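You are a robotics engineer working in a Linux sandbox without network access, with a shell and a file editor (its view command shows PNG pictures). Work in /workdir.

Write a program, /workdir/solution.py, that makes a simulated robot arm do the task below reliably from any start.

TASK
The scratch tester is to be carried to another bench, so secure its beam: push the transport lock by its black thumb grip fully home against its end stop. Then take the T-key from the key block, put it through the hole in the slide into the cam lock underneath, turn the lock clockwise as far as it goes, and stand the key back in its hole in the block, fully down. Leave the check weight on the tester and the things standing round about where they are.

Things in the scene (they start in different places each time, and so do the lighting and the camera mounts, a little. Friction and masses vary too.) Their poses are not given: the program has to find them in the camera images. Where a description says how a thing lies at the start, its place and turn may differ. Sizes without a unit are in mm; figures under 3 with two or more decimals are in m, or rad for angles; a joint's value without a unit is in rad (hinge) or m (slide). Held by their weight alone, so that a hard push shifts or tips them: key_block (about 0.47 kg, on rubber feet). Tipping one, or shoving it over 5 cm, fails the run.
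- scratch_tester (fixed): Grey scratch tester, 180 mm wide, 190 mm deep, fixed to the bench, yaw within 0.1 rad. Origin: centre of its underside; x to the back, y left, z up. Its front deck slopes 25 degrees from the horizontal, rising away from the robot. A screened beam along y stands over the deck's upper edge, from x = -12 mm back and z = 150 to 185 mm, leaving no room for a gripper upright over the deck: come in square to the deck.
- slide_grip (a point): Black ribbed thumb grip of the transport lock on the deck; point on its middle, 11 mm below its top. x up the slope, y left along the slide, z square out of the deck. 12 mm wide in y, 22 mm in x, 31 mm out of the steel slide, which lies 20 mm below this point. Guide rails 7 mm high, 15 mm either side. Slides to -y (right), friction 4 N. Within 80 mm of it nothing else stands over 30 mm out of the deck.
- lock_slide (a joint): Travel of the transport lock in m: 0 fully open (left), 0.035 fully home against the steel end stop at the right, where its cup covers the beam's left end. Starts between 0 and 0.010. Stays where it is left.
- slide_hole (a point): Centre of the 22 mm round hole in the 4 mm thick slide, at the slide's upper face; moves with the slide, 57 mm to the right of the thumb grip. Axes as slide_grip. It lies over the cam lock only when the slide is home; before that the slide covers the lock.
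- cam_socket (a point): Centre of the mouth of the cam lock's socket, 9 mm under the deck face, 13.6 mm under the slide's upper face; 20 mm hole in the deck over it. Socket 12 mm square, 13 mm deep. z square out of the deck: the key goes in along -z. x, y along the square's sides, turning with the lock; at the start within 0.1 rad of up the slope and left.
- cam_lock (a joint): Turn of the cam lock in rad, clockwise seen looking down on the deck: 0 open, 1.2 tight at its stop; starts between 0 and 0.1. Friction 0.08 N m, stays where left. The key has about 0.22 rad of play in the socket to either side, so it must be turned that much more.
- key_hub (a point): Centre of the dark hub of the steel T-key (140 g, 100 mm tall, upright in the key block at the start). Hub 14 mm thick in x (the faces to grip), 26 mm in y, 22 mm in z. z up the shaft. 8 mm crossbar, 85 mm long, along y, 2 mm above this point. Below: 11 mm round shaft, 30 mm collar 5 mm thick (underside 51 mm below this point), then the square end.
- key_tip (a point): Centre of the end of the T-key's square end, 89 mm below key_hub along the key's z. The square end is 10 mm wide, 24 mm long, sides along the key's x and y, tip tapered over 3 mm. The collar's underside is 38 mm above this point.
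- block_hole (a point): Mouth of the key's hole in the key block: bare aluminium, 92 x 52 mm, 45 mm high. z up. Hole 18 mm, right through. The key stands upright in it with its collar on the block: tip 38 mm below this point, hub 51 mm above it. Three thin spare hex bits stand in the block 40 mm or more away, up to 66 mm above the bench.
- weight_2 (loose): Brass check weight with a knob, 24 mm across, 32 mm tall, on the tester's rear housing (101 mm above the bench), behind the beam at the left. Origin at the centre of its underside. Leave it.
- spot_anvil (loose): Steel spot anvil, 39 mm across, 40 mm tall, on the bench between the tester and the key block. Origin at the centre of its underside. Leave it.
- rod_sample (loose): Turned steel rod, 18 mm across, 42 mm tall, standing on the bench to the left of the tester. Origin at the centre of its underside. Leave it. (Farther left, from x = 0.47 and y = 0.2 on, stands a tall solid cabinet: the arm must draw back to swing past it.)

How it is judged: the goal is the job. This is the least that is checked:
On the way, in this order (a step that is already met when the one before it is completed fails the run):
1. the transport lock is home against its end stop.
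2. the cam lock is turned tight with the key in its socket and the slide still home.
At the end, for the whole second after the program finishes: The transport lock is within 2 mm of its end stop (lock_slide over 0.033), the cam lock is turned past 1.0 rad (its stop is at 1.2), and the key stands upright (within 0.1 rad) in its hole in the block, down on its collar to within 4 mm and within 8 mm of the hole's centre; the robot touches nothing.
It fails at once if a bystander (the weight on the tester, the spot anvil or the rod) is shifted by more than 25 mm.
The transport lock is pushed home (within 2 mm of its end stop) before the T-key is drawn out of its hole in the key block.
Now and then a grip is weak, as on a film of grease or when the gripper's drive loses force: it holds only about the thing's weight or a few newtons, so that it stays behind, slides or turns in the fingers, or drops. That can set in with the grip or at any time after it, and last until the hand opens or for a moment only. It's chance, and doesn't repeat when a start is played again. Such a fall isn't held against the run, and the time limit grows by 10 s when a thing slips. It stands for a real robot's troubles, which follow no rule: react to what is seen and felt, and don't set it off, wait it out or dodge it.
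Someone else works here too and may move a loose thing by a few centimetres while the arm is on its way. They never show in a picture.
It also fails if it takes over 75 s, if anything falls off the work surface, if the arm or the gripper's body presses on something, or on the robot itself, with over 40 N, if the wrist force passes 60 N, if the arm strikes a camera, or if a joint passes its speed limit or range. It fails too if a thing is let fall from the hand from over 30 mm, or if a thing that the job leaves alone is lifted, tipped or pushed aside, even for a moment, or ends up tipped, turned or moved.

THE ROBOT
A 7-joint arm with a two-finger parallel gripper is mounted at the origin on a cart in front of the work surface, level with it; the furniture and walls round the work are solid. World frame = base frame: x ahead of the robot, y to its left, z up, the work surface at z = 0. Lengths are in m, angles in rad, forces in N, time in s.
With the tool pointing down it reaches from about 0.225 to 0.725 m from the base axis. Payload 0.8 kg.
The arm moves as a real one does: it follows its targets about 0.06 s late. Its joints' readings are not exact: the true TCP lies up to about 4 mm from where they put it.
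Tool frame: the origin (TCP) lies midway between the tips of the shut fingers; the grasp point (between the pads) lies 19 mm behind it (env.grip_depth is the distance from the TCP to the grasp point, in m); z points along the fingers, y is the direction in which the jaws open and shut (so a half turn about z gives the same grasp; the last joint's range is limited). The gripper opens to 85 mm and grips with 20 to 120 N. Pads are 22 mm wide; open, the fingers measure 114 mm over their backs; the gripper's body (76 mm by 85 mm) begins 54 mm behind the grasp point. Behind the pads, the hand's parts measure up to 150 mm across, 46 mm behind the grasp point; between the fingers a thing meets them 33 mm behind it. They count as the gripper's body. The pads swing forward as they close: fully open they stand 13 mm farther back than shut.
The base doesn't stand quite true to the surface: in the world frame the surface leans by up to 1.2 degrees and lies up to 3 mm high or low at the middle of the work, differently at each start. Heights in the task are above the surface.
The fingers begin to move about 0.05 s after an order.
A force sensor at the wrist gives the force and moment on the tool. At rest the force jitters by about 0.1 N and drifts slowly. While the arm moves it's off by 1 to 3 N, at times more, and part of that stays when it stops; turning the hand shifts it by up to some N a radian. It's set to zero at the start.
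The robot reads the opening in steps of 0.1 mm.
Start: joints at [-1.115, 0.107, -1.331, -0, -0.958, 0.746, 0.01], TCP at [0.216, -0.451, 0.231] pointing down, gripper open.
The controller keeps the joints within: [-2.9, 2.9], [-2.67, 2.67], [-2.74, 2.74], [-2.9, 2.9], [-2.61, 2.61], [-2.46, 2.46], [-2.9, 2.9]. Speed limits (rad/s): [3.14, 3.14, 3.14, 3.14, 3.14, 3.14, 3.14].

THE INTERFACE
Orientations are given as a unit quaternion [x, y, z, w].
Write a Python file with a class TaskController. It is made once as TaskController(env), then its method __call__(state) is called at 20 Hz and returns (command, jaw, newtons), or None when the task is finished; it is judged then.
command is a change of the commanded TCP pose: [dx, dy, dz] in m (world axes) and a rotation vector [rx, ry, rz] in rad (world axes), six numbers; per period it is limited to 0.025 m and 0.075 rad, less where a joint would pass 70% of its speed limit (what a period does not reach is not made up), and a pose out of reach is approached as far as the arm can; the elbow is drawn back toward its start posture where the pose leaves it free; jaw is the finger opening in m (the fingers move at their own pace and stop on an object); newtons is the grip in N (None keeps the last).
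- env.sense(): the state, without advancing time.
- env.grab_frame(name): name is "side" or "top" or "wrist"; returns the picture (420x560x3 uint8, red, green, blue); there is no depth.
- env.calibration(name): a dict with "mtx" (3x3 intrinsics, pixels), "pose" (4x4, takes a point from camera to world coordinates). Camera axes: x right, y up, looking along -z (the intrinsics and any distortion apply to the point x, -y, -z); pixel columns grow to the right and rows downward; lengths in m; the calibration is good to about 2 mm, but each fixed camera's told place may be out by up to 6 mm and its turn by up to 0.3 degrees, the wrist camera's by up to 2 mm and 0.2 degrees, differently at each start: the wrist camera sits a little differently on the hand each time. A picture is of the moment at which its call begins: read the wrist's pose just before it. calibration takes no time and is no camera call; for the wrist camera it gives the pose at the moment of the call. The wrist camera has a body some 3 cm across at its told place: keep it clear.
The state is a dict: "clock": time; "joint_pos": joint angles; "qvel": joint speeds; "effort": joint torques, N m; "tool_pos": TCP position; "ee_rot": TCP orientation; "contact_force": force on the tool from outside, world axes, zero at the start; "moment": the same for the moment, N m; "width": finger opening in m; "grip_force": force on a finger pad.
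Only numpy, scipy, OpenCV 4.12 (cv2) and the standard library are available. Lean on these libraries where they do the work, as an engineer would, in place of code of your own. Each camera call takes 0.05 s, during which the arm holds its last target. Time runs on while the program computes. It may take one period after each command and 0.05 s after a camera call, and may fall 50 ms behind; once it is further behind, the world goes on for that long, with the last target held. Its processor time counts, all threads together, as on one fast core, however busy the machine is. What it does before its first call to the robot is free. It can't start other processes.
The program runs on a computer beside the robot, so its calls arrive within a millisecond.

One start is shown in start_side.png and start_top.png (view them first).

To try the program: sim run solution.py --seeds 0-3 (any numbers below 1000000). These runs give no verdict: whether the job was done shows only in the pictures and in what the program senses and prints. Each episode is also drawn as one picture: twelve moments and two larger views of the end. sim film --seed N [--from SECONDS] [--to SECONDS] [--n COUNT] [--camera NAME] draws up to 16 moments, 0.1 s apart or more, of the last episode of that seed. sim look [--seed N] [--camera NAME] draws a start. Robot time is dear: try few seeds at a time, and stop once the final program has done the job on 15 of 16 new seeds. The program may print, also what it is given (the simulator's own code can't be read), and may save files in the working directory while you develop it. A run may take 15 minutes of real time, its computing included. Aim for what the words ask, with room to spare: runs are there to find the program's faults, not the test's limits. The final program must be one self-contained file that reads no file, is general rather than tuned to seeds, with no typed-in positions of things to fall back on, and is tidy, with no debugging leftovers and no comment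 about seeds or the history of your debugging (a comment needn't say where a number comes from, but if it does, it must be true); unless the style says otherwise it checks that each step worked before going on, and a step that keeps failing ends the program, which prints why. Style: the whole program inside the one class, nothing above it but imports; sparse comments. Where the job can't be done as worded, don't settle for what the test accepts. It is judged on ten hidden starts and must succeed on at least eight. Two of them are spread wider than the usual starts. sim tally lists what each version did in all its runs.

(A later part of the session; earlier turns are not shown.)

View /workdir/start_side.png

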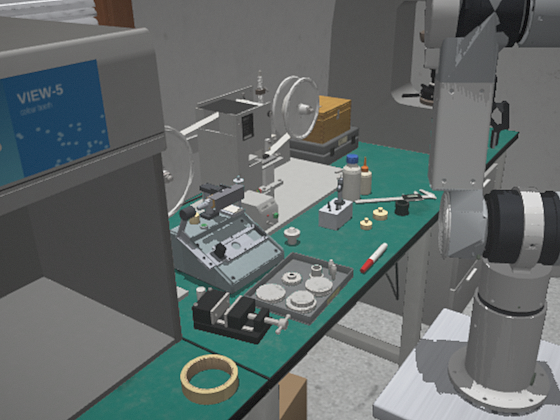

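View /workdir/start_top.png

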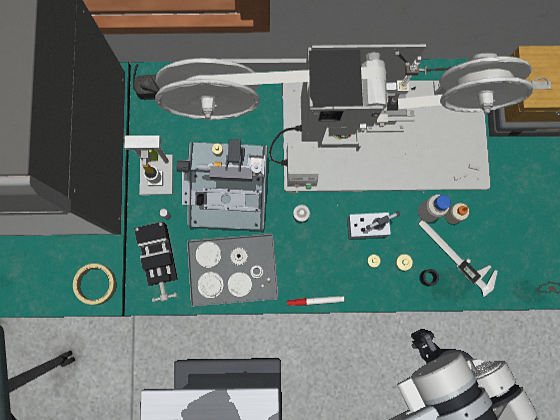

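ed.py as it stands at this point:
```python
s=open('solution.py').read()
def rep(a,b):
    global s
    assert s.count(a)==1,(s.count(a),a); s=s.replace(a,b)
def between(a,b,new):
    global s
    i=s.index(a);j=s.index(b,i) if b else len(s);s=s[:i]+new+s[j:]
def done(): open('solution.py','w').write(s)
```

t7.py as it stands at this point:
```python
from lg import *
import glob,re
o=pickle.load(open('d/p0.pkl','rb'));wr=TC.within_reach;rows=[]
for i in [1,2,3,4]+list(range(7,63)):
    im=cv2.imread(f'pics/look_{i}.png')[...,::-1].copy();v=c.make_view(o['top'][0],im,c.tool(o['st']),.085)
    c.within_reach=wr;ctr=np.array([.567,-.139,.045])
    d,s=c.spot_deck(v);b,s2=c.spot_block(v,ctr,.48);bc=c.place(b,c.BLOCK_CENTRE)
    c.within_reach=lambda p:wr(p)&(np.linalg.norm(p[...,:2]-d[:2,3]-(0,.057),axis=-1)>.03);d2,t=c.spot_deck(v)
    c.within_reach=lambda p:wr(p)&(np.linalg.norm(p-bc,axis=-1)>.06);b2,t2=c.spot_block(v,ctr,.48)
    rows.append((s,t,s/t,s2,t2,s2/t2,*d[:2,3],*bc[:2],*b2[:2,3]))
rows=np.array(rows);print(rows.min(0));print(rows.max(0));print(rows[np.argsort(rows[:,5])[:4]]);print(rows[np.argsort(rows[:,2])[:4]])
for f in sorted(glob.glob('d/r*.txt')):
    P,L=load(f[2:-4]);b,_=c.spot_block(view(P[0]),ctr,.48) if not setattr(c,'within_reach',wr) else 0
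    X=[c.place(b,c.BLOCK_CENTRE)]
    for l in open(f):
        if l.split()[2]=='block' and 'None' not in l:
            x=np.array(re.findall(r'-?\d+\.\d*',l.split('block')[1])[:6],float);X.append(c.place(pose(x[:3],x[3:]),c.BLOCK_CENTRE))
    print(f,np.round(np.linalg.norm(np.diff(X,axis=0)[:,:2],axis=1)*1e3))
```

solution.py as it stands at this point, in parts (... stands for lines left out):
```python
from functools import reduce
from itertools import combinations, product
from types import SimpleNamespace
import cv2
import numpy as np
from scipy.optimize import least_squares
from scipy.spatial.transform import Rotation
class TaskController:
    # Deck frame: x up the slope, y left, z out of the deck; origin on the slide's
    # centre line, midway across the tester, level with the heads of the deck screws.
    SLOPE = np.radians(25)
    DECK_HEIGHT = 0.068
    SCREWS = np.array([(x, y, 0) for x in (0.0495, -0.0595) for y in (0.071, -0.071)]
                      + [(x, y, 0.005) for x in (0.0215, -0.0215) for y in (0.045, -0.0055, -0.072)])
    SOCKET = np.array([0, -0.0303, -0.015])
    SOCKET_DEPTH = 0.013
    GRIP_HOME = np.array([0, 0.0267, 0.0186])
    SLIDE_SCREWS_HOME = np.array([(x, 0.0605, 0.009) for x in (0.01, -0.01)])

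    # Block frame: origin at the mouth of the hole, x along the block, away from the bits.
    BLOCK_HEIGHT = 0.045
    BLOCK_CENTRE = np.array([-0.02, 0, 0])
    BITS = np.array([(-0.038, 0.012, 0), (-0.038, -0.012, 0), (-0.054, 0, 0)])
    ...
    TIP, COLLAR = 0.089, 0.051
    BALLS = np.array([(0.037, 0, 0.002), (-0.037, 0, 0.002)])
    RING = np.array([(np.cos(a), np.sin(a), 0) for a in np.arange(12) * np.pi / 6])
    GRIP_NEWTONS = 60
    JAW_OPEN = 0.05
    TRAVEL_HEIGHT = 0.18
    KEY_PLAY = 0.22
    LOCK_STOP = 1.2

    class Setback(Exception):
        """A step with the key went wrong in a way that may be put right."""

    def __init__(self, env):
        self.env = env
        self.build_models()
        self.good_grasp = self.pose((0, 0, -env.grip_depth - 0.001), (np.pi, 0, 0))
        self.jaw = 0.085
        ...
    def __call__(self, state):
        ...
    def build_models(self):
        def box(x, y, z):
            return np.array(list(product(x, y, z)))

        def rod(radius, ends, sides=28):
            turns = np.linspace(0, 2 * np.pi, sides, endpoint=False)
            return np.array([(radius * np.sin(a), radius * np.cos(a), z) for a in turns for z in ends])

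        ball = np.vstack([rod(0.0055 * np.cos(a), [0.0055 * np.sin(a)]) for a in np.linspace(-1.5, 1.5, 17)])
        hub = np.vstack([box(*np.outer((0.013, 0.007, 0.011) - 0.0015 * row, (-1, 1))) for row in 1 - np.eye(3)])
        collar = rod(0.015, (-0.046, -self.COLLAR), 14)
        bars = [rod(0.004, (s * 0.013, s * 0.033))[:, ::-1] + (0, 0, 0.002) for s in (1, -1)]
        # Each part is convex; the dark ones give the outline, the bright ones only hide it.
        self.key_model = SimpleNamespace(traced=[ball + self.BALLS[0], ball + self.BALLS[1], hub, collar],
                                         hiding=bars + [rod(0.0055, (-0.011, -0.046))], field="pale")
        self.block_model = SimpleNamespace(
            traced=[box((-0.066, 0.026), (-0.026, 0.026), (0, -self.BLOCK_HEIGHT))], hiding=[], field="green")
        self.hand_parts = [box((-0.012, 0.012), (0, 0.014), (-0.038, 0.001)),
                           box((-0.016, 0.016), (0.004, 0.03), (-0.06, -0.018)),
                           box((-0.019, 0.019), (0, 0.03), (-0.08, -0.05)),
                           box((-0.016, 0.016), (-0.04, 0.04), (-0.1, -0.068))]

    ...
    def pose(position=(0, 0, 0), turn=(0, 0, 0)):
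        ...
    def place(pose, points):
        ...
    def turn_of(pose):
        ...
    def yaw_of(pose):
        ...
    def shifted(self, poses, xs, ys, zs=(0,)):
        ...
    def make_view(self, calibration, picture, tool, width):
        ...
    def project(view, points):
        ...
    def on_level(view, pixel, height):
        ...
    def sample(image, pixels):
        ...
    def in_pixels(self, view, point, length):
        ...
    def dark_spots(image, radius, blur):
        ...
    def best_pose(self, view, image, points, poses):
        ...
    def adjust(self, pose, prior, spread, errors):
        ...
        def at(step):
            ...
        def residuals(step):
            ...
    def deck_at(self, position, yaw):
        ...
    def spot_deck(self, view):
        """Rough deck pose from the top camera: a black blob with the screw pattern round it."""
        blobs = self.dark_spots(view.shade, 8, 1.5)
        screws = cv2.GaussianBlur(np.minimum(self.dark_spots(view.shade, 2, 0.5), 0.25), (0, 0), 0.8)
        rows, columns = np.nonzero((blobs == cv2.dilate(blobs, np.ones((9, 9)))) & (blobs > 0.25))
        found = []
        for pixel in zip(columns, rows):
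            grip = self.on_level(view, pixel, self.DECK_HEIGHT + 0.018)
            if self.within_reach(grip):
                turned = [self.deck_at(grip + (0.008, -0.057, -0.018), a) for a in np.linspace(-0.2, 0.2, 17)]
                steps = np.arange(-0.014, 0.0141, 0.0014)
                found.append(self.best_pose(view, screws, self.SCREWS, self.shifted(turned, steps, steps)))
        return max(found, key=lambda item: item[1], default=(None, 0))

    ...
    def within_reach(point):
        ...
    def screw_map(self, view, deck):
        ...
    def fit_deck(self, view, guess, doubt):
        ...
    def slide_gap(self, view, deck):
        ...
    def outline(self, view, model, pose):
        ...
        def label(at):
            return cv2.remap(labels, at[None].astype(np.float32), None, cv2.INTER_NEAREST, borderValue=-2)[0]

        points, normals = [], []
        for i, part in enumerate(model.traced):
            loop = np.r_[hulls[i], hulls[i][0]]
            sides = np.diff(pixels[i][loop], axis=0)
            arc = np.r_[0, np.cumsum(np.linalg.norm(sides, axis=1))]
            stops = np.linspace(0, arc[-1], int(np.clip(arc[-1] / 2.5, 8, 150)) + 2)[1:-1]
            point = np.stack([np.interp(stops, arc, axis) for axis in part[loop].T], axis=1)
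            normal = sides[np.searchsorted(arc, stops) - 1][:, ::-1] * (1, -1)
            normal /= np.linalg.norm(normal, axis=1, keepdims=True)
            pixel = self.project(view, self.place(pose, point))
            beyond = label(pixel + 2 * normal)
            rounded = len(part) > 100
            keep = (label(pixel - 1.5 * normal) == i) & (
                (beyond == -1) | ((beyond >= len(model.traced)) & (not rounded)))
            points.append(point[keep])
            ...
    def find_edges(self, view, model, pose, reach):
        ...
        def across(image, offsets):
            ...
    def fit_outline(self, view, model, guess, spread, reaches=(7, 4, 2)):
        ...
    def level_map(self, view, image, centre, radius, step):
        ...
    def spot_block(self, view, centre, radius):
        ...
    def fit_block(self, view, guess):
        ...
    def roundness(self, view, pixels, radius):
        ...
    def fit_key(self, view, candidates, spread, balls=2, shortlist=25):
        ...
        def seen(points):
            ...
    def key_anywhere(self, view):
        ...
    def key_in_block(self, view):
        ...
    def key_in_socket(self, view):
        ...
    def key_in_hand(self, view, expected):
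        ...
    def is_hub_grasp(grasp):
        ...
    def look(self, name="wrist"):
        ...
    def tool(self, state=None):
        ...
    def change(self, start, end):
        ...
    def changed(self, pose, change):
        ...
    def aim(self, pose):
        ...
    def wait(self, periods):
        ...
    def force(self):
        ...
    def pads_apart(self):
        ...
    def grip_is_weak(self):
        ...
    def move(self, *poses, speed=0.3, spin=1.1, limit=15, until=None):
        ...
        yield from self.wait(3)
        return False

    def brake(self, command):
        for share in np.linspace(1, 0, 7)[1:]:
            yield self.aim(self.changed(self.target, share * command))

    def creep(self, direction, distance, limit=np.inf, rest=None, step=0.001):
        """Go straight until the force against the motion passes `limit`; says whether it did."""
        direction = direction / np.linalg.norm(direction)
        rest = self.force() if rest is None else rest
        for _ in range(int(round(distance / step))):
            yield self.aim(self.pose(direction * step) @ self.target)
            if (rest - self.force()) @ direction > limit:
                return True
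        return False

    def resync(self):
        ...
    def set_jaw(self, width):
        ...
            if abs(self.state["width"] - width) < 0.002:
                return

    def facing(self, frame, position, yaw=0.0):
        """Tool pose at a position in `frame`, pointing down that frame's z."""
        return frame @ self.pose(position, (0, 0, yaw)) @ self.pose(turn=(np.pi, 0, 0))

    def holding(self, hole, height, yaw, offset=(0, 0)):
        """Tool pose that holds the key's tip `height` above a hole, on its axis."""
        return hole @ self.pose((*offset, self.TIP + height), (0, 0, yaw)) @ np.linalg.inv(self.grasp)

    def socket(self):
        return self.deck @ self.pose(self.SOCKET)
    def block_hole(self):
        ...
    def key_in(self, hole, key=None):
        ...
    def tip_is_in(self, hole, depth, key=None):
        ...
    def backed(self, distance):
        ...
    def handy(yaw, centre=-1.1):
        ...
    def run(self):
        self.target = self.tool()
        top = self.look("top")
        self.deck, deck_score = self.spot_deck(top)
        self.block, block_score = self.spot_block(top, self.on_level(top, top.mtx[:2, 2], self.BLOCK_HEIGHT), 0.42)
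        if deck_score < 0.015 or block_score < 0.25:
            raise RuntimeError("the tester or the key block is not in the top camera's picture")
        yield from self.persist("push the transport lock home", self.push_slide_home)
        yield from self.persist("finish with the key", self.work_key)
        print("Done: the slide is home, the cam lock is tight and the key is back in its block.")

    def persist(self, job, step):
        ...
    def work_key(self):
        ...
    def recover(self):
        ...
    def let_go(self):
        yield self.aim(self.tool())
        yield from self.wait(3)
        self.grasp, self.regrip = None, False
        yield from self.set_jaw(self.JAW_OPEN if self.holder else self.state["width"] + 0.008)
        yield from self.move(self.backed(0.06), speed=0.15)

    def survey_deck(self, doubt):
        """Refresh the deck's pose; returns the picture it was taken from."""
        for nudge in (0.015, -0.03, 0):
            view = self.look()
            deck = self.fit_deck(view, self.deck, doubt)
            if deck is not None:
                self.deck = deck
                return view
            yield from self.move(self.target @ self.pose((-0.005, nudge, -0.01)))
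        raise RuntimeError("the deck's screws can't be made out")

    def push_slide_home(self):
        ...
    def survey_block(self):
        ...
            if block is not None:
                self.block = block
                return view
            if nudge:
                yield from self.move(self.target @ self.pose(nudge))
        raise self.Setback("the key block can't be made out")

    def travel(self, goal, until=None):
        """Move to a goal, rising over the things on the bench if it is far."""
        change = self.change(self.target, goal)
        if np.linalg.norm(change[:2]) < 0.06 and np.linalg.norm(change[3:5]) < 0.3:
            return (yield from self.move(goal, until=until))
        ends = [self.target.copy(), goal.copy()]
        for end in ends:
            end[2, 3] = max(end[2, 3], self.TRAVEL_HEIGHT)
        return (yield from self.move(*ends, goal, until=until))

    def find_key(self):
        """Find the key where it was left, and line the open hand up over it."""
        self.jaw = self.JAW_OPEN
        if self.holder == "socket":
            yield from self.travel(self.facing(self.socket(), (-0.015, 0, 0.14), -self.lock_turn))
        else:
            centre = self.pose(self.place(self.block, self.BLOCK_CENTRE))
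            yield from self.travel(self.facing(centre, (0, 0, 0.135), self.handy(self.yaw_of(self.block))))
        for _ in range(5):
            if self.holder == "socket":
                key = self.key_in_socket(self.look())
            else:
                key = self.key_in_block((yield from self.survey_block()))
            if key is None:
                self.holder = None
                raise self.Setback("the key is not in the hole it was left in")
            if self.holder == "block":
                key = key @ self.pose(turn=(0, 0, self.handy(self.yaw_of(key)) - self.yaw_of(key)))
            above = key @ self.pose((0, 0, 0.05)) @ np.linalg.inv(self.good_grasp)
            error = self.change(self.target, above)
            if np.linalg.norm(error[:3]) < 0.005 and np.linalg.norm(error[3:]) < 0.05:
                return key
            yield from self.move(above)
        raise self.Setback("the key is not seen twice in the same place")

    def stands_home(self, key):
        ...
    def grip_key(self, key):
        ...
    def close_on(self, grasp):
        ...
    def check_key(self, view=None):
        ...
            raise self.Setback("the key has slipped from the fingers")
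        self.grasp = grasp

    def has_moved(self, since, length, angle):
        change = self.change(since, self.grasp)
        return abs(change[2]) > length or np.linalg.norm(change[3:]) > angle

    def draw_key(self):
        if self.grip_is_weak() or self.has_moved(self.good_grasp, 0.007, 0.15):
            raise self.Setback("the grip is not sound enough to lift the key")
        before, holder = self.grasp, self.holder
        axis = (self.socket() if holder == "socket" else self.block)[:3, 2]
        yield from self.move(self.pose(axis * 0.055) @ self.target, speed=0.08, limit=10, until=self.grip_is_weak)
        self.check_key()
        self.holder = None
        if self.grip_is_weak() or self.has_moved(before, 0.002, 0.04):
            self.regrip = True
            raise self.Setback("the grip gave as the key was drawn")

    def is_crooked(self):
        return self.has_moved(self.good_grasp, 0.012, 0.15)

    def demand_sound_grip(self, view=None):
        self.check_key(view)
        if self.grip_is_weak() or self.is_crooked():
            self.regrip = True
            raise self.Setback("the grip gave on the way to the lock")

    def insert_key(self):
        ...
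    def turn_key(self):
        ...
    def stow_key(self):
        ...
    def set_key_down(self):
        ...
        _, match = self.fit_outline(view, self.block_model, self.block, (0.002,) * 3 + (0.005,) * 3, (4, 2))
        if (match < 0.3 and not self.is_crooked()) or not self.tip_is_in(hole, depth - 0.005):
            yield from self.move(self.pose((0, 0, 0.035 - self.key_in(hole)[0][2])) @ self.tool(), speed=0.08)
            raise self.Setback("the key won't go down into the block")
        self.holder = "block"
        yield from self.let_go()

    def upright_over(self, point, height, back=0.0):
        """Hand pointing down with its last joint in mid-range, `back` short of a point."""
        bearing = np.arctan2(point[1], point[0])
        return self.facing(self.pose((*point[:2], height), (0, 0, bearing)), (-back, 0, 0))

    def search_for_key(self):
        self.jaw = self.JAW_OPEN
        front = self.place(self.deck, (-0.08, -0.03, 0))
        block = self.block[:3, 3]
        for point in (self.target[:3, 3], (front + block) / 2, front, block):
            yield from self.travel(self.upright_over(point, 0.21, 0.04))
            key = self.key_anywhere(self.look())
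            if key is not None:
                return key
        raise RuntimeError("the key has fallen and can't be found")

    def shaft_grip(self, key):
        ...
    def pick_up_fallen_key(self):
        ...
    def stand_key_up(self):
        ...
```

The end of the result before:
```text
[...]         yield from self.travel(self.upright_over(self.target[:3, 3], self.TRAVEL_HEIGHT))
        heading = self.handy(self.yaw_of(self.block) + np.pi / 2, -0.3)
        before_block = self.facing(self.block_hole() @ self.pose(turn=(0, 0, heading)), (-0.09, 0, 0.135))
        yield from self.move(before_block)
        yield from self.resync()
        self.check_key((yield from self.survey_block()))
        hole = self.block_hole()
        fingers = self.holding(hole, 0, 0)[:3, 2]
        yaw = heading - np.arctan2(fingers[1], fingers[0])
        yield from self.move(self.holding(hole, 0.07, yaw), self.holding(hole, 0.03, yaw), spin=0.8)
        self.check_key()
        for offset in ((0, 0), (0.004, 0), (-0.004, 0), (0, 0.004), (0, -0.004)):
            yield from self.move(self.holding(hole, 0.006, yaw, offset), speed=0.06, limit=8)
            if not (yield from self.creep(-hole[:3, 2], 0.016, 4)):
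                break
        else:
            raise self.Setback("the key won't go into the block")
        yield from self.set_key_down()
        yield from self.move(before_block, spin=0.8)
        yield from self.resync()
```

```bash
cd /workdir; python3 - <<'E'
from ed import *
import ed,re
rep('''                found.append(self.best_pose(view, screws, self.SCREWS, self.shifted(turned, steps, steps)))
''','''                deck, score = self.best_pose(view, screws, self.SCREWS, self.shifted(turned, steps, steps))
                _, mat = self.best_pose(view, view.green, self.BESIDE_DECK, deck[None])
                _, bare = self.best_pose(view, view.green, self.SCREWS, deck[None])
                found.append((deck, score * (0.3 + mat) * (1 - bare)))
''')
rep("a black blob with the screw pattern round it.","a black blob amid the screw pattern, with mat either side.")
rep("    SOCKET = np","    BESIDE_DECK = np.array([(x, y, 0) for x in (-0.06, -0.04) for y in (0.1, -0.1)])\n    SOCKET = np")
between("        self.deck, deck_score","        yield from self.persist(",'''        self.deck, score = self.spot_deck(top)
        if score < 0.01:
            raise RuntimeError("the top camera does not show the tester")
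        right_of_tester = np.r_[self.deck[:2, 3] + (-0.1, -0.36), self.BLOCK_HEIGHT]
        self.block, score = self.spot_block(top, right_of_tester, 0.3)
        if score < 0.25:
            raise RuntimeError("the top camera does not show the key block")
''')
rep('''        yield from self.set_jaw(self.JAW_OPEN if self.holder else self.state["width"] + 0.008)
''','''        if self.pads_apart():
            yield from self.set_jaw(self.JAW_OPEN if self.holder else self.state["width"] + 0.008)
''')
rep('''            rounded = len(part) > 100
            keep = (label(pixel - 1.5 * normal) == i) & (
                (beyond == -1) | ((beyond >= len(model.traced)) & (not rounded)))
''','''            clear = (beyond == -1) | ((beyond >= len(model.traced)) & (i not in model.joined))
            keep = clear & (label(pixel - 1.5 * normal) == i)
''')
rep('''        # Each part is convex; the dark ones give the outline, the bright ones only hide it.
''','''        # Convex parts: `traced` give the outline, `hiding` only cover it, `joined` merge into a hiding part.
''')
rep('''hiding=bars + [rod(0.0055, (-0.011, -0.046))], field="pale")''','''hiding=bars + [rod(0.0055, (-0.011, -0.046))], joined=(0, 1), field="pale")''')
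rep('''        self.block_model = SimpleNamespace(
            traced=[box((-0.066, 0.026), (-0.026, 0.026), (0, -self.BLOCK_HEIGHT))], hiding=[], field="green")''','''        self.block_model = SimpleNamespace(traced=[box((-0.066, 0.026), (-0.026, 0.026), (0, -self.BLOCK_HEIGHT))],
                                           hiding=[], joined=(), field="green")''')
rep("A step with the key went wrong","A step went wrong")
def cut(a,b):
    i=ed.s.index(a);j=ed.s.index(b,i);t=ed.s[i:j];ed.s=ed.s[:i]+ed.s[j:];return t
t=cut("    def travel(","    def find_key(");rep("    def creep(",t+"    def creep(")
t=cut("    def upright_over(","    def search_for_key(");rep("    def holding(",t+"    def holding(")
t=cut("    def is_crooked(","    def demand_sound_grip(");rep("    def draw_key(",t+"    def draw_key(")
rep('''        before, holder = self.grasp, self.holder
        axis = (self.socket() if holder == "socket"''','''        before = self.grasp
        axis = (self.socket() if self.holder == "socket"''')
rep("limit=np.inf, rest=None, step=0.001","limit, step=0.001")
rep("rest = self.force() if rest is None else rest","rest = self.force()")
rep('''        for nudge in (0.015, -0.03, 0):''','''        for nudge in (0.015, -0.03, None):''')
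rep('''            yield from self.move(self.target @ self.pose((-0.005, nudge, -0.01)))''','''            if nudge:
                yield from self.move(self.target @ self.pose((-0.005, nudge, -0.01)))''')
ed.s=re.sub(r"    # -{20,} (\w+)\n",lambda m:f"    # {m[1].capitalize()}\n",ed.s)
rep("    def search_for_key(","    # A fallen key\n\n    def search_for_key(")
done()
E
awk 'length>120{print FILENAME": "FNR": "$0}' solution.py; sed -n 300,560p solution.py; sed -i 's/b,s2=c.spot_block(v,ctr,.48)/ctr=np.r_[d[:2,3]+(-.1,-.36),.045];b,s2=c.spot_block(v,ctr,.3)/; s/b2,t2=c.spot_block(v,ctr,.48)/b2,t2=c.spot_block(v,ctr,.3)/; /^for f in sorted/,$d' t7.py; python3 t7.py
```

```text
solution.py: 350:         return np.mean([np.clip((self.sample(smooth, pixels + 1.3 * spoke) - self.sample(smooth, pixels + 0.6 * spoke)) / 0.25,
solution.py: 425:             candidates = self.shifted(turned, np.linspace(-0.01, 0.01, 11), [expected[1, 3]], np.arange(-0.015, 0.028, 0.003))
            points, normals = points[found], normals[found]
            edges = self.project(view, self.place(pose, points)) + gaps[found, None] * normals
            pose = self.adjust(pose, guess, spread, lambda trial: (
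                (self.project(view, self.place(trial, points)) - edges) * normals).sum(axis=1) * 2 / reach)
        gaps = self.find_edges(view, model, pose, 2)[2]
        return pose, np.sum(np.abs(gaps) < 0.8) / max(len(gaps), 40)

    def level_map(self, view, image, centre, radius, step):
        """The picture resampled on a level square round `centre`; rows run along x."""
        axis = np.arange(-radius, radius, step)
        grid = centre + np.stack(np.meshgrid(axis, axis, 0, indexing="ij"), axis=-1)[:, :, 0]
        return self.sample(image, self.project(view, grid)), grid

    def spot_block(self, view, centre, radius):
        """Rough block pose: a bright rectangle of its size with the green mat round it."""
        step = 0.003
        green, grid = self.level_map(view, view.green, centre, radius, step)
        grey, _ = self.level_map(view, view.grey, centre, radius, step)
        bright = (1 - green) * np.clip(grey / 150, 0, 1)
        x, y = np.mgrid[-24:25, -24:25] * step
        best = (-np.inf, None)
        for yaw in np.arange(0, np.pi, np.pi / 24):
            out = np.maximum(np.abs(x * np.cos(yaw) + y * np.sin(yaw)) - 0.046,
                             np.abs(y * np.cos(yaw) - x * np.sin(yaw)) - 0.026)
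            face, border = (out < 0) & (out > -0.012), (out > 0) & (out < 0.014)
            score = self.within_reach(grid)
            for image, mask in ((bright, face), (green, border)):
                score = score * cv2.filter2D(image, -1, mask / mask.sum(), borderType=cv2.BORDER_CONSTANT)
            at = np.unravel_index(score.argmax(), score.shape)
            if score[at] > best[0]:
                best = score[at], self.pose(grid[at], (0, 0, yaw)) @ self.pose(-self.BLOCK_CENTRE)
        return best[1], best[0]

    def fit_block(self, view, guess):
        """Block pose in a wrist picture, or None; the bits tell its ends apart unless the held key hides them."""
        rough, _ = self.spot_block(view, self.place(guess, self.BLOCK_CENTRE), 0.13)
        block, match = self.fit_outline(view, self.block_model, rough,
                                        (0.01, 0.01, 0.003, 0.006, 0.006, 0.2), (12, 6, 3, 2))
        if match < 0.55:
            return None
        ends = np.array([block, block @ self.pose(2 * self.BLOCK_CENTRE, (0, 0, np.pi))])
        if self.grasp is not None:
            return ends[np.argmax(ends[:, :3, 0] @ guess[:3, 0])]
        dark = cv2.blur(view.shade, (int(self.in_pixels(view, block[:3, 3], 0.003)) + 1,) * 2)
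        return self.best_pose(view, -dark, self.BITS, ends)[0]

    def roundness(self, view, pixels, radius):
        """How much each pixel looks like the middle of a dark disc, whatever its contrast."""
        smooth = cv2.GaussianBlur(view.pale, (0, 0), 0.8)
        spokes = [radius * way for way in self.RING[:, :2]]
        return np.mean([np.clip((self.sample(smooth, pixels + 1.3 * spoke) - self.sample(smooth, pixels + 0.6 * spoke)) / 0.25,
                                -1, 1) for spoke in spokes], axis=0)

    def fit_key(self, view, candidates, spread, balls=2, shortlist=25):
        """Best key pose and its match: candidates are ranked by balls and collar, then by outline, then fitted."""
        def seen(points):
            return self.sample(np.where(view.hand, np.float32("nan"), view.pale),
                               self.project(view, self.place(candidates, points)))

        ends = self.place(candidates, np.vstack([self.BALLS, (0, 0, -self.COLLAR)]))
        discs = self.roundness(view, self.project(view, ends[:, :balls]), self.in_pixels(view, ends[:, :balls], 0.0055))
        collar = self.RING * 0.012 + (0, 0, -0.0485)
        rim, above, below = (np.nan_to_num(np.clip((seen(collar + step) - seen(collar)) / 0.25, -1, 1)).mean(axis=1)
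                             for step in (self.RING * 0.006, (0, 0, 0.007), (0, 0, -0.007)))
        scores = discs.mean(axis=1) + np.maximum(rim, (above + below) / 2)
        ranked = []
        while len(ranked) < shortlist and np.isfinite(scores.max()):
            i = scores.argmax()
            gaps = self.find_edges(view, self.key_model, candidates[i], 5)[2]
            ranked.append((np.nansum(np.exp(-(gaps / 3) ** 2)) / max(len(gaps), 40), i))
            scores[np.linalg.norm(ends - ends[i], axis=2).max(axis=1) < 0.004] = -np.inf
        fits = []
        for _, i in sorted(ranked, reverse=True)[:8]:
            fits.append(self.fit_outline(view, self.key_model, candidates[i], spread))
            if fits[-1][1] > 0.85:
                break
        return max(fits, key=lambda fit: fit[1])

    def key_anywhere(self, view):
        """The key in any attitude, from pairs of dark discs a crossbar apart, or None."""
        everywhere = np.indices(view.pale.shape, np.float32)[::-1].transpose(1, 2, 0)
        discs = np.max([self.roundness(view, everywhere, 0.0055 * view.mtx[0, 0] / (view.camera[2, 3] - height))
                        for height in (0.01, 0.09)], axis=0)
        discs = cv2.GaussianBlur(discs * ~view.hand, (0, 0), 1)
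        rows, columns = np.nonzero((discs == cv2.dilate(discs, np.ones((7, 7)))) & (discs > 0.35))
        order = np.argsort(-discs[rows, columns])[:40]
        eye = view.camera[:3, 3]
        rays = [self.on_level(view, pixel, 0) - eye for pixel in zip(columns[order], rows[order])]
        rolls = np.array([self.pose(turn=(a, 0, 0)) @ self.pose((0, 0, -0.002)) for a in np.linspace(-1.9, 1.9, 39)])
        candidates = []
        for (a, b), slant in product(combinations(rays, 2), (0, 0.04, -0.04, 0.08, -0.08)):
            ends = np.array([a * (1 + slant / 2), b * (1 - slant / 2)])
            ends = eye + ends * 2 * self.BALLS[0, 0] / np.linalg.norm(ends[0] - ends[1])
            bar = ends[0] - ends[1]
            if -0.01 < ends[:, 2].min() and ends[:, 2].max() < 0.16:
                turn = Rotation.from_euler("ZY", (np.arctan2(bar[1], bar[0]), -np.arcsin(bar[2] / np.linalg.norm(bar))))
                candidates.append(self.pose(ends.mean(axis=0), turn.as_rotvec()) @ rolls)
        if not candidates:
            return None
        key, match = self.fit_key(view, np.concatenate(candidates)[:30000], (0.01, 0.01, 0.01, 0.2, 0.1, 0.1),
                                  shortlist=80)
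        return key if match > 0.7 else None

    def key_in_block(self, view):
        turned = [self.block @ self.pose((0, 0, self.COLLAR), (0, 0, a)) for a in np.arange(0, np.pi, 0.06)]
        steps = np.linspace(-0.004, 0.004, 5)
        key, match = self.fit_key(view, self.shifted(turned, steps, steps), (0.005, 0.005, 0.003, 0.02, 0.02, 0.2))
        return key if match > 0.5 else None

    def key_in_socket(self, view):
        leans = np.linspace(-0.3, 0.3, 13)
        foot = self.socket() @ self.pose((0, 0, -0.011))
        candidates = np.array([foot @ self.pose(turn=(a, b, 0)) for a, b in product(leans, leans)])
        spins = np.array([self.pose((0, 0, self.TIP), (0, 0, a - self.lock_turn)) for a in np.linspace(-0.5, 0.5, 15)])
        key, match = self.fit_key(view, (candidates[:, None] @ spins).reshape(-1, 4, 4),
                                  (0.005, 0.005, 0.004, 0.08, 0.08, 0.2), shortlist=50)
        return key if match > 0.5 else None

    def key_in_hand(self, view, expected):
        """Pose of the key between the pads, in the tool frame, or None."""
        by_hub = self.is_hub_grasp(expected)
        spread = (0.005, 0.002, 0.005, 0.005, 0.1, 0.005) if by_hub else (0.005, 0.005, 0.005, 0.08, 0.03, 0.15)
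        fits = [self.fit_outline(view, self.key_model, view.tool @ expected, spread)]
        if fits[0][1] < 0.8 and by_hub:
            turned = [self.good_grasp @ self.pose(turn=(0, a, 0)) for a in np.arange(-0.75, 0.76, 0.05)]
            candidates = self.shifted(turned, np.linspace(-0.01, 0.01, 11), [expected[1, 3]], np.arange(-0.015, 0.028, 0.003))
            fits.append(self.fit_key(view, view.tool @ candidates, spread, balls=1, shortlist=80))
        key, match = max(fits, key=lambda fit: fit[1])
        return np.linalg.inv(view.tool) @ key if match > 0.6 else None

    @staticmethod
    def is_hub_grasp(grasp):
        return grasp[2, 2] < -0.65

    def look(self, name="wrist"):
        state, calibration = self.env.sense(), self.env.calibration(name)
        return self.make_view(calibration, self.env.grab_frame(name), self.tool(state), state["width"])

    # Motion

    def tool(self, state=None):
        state = state or self.state
        return self.pose(state["tool_pos"], Rotation.from_quat(state["ee_rot"]).as_rotvec())

    def change(self, start, end):
        return np.r_[end[:3, 3] - start[:3, 3], self.turn_of(end @ np.linalg.inv(start))]

    def changed(self, pose, change):
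        return self.pose(pose[:3, 3] + change[:3], change[3:]) @ self.pose(turn=self.turn_of(pose))

    def aim(self, pose):
        """The command that takes the arm's target to `pose`."""
        command, self.target = self.change(self.target, pose), pose
        return command

    def wait(self, periods):
        for _ in range(periods):
            yield np.zeros(6)

    def force(self):
        return np.asarray(self.state["contact_force"])

    def pads_apart(self):
        return self.state["width"] > 0.005

    def grip_is_weak(self):
        return self.state["grip_force"] < 0.7 * self.GRIP_NEWTONS

    def move(self, *poses, speed=0.3, spin=1.1, limit=15, until=None):
        """Move through the poses, rounding the corners; the smoothing cancels the arm's 3 Hz ringing.

        Says whether `until` cut the move short.
        """
        start, ceiling = self.target, np.linalg.norm(self.force()) + limit
        legs = np.array([self.change(a, b) for a, b in zip((start,) + poses, poses)])
        seconds = np.maximum(np.linalg.norm(legs[:, :3], axis=1) / speed, np.linalg.norm(legs[:, 3:], axis=1) / spin)
        counts = (seconds * 20).astype(int) + 1
        smoothing = np.convolve(np.ones(6) / 6, np.ones(7) / 7)
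        progress = [np.convolve(np.repeat(row / counts, counts), smoothing).cumsum() for row in np.eye(len(legs))]
        for shares in np.transpose(progress):
            command = self.aim(reduce(self.changed, legs * shares[:, None], start))
            yield command
            if np.linalg.norm(self.force()) > ceiling:
                yield self.aim(self.tool())
                raise self.Setback("the hand met something on its way")
            if self.grasp is not None and not self.pads_apart():
                raise self.Setback("the key has slipped from the fingers")
            if until and until():
                yield from self.brake(command)
                return True
        yield from self.wait(3)
        return False

    def brake(self, command):
        for share in np.linspace(1, 0, 7)[1:]:
            yield self.aim(self.changed(self.target, share * command))

    def travel(self, goal, until=None):
        """Move to a goal, rising over the things on the bench if it is far."""
        change = self.change(self.target, goal)
        if np.linalg.norm(change[:2]) < 0.06 and np.linalg.norm(change[3:5]) < 0.3:
            return (yield from self.move(goal, until=until))
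        ends = [self.target.copy(), goal.copy()]
        for end in ends:
            end[2, 3] = max(end[2, 3], self.TRAVEL_HEIGHT)
        return (yield from self.move(*ends, goal, until=until))

    def creep(self, direction, distance, limit, step=0.001):
        """Go straight until the force against the motion passes `limit`; says whether it did."""
        direction = direction / np.linalg.norm(direction)
        rest = self.force()
        for _ in range(int(round(distance / step))):
            yield self.aim(self.pose(direction * step) @ self.target)
            if (rest - self.force()) @ direction > limit:
                return True
        return False

    def resync(self):
        """At rest and touching nothing, take the arm's own reading as its target."""
        errors = []
        for _ in range(6):
            yield np.zeros(6)
            errors.append(self.change(self.target, self.tool()))
        self.target = self.changed(self.target, np.mean(errors, axis=0))

    def set_jaw(self, width):
        self.jaw = width
        for _ in range(20):
            yield np.zeros(6)
            if abs(self.state["width"] - width) < 0.002:
                return

    def facing(self, frame, position, yaw=0.0):
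        """Tool pose at a position in `frame`, pointing down that frame's z."""
        return frame @ self.pose(position, (0, 0, yaw)) @ self.pose(turn=(np.pi, 0, 0))

    def upright_over(self, point, height, back=0.0):
        """Hand pointing down with its last joint in mid-range, `back` short of a point."""
        bearing = np.arctan2(point[1], point[0])
        return self.facing(self.pose((*point[:2], height), (0, 0, bearing)), (-back, 0, 0))

    def holding(self, hole, height, yaw, offset=(0, 0)):
        """Tool pose that holds the key's tip `height` above a hole, on its axis."""
        return hole @ self.pose((*offset, self.TIP + height), (0, 0, yaw)) @ np.linalg.inv(self.grasp)

    def socket(self):
        return self.deck @ self.pose(self.SOCKET)

    def block_hole(self):
        return self.pose(self.block[:3, 3])

    def key_in(self, hole, key=None):
        """Position of the key's tip, and the key's yaw, in a hole's frame; by default of the held key."""
        key = np.linalg.inv(hole) @ (self.tool() @ self.grasp if key is None else key)
        return self.place(key, (0, 0, -self.TIP)), self.yaw_of(key)

    def tip_is_in(self, hole, depth, key=None):
        tip, _ = self.key_in(hole, key)
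        return np.linalg.norm(tip[:2]) < 0.006 and tip[2] < -depth

    def backed(self, distance):
[ 0.0245  0.0041  2.7977  0.4769  0.3375  1.378   0.5702 -0.0595  0.3832 -0.4201  0.4029 -0.6187]
[ 0.0871  0.0123 13.0098  0.7823  0.4753  1.7742  0.6522  0.0063  0.564  -0.2123  0.6644 -0.1687]
[[ 0.0772  0.0069 11.2082  0.6261  0.4544  1.378   0.622  -0.0547  0.552  -0.3637  0.645  -0.2117]
 [ 0.0442  0.0056  7.9691  0.5392  0.3865  1.3952  0.6039 -0.0441  0.5219 -0.2751  0.419  -0.603 ]
 [ 0.0456  0.0049  9.3133  0.4769  0.3411  1.3981  0.6103  0.0025  0.5403 -0.2735  0.4415 -0.5636]
 [ 0.0591  0.0062  9.5759  0.5985  0.428   1.3985  0.6006 -0.0293  0.5516 -0.2123  0.6446 -0.1773]]
[[ 0.0245  0.0088  2.7977  0.6546  0.4063  1.611   0.6317 -0.003   0.4777 -0.309   0.4479 -0.5781]
 [ 0.0422  0.0072  5.8473  0.6619  0.4244  1.5595  0.6298  0.004   0.4848 -0.359   0.6438 -0.171 ]
 [ 0.0465  0.0078  5.9383  0.5808  0.4112  1.4124  0.6215 -0.0419  0.4795 -0.2999  0.4156 -0.6187]
 [ 0.0447  0.0074  6.0692  0.6214  0.4107  1.5129  0.6294 -0.01    0.5564 -0.253   0.6644 -0.182 ]]
```

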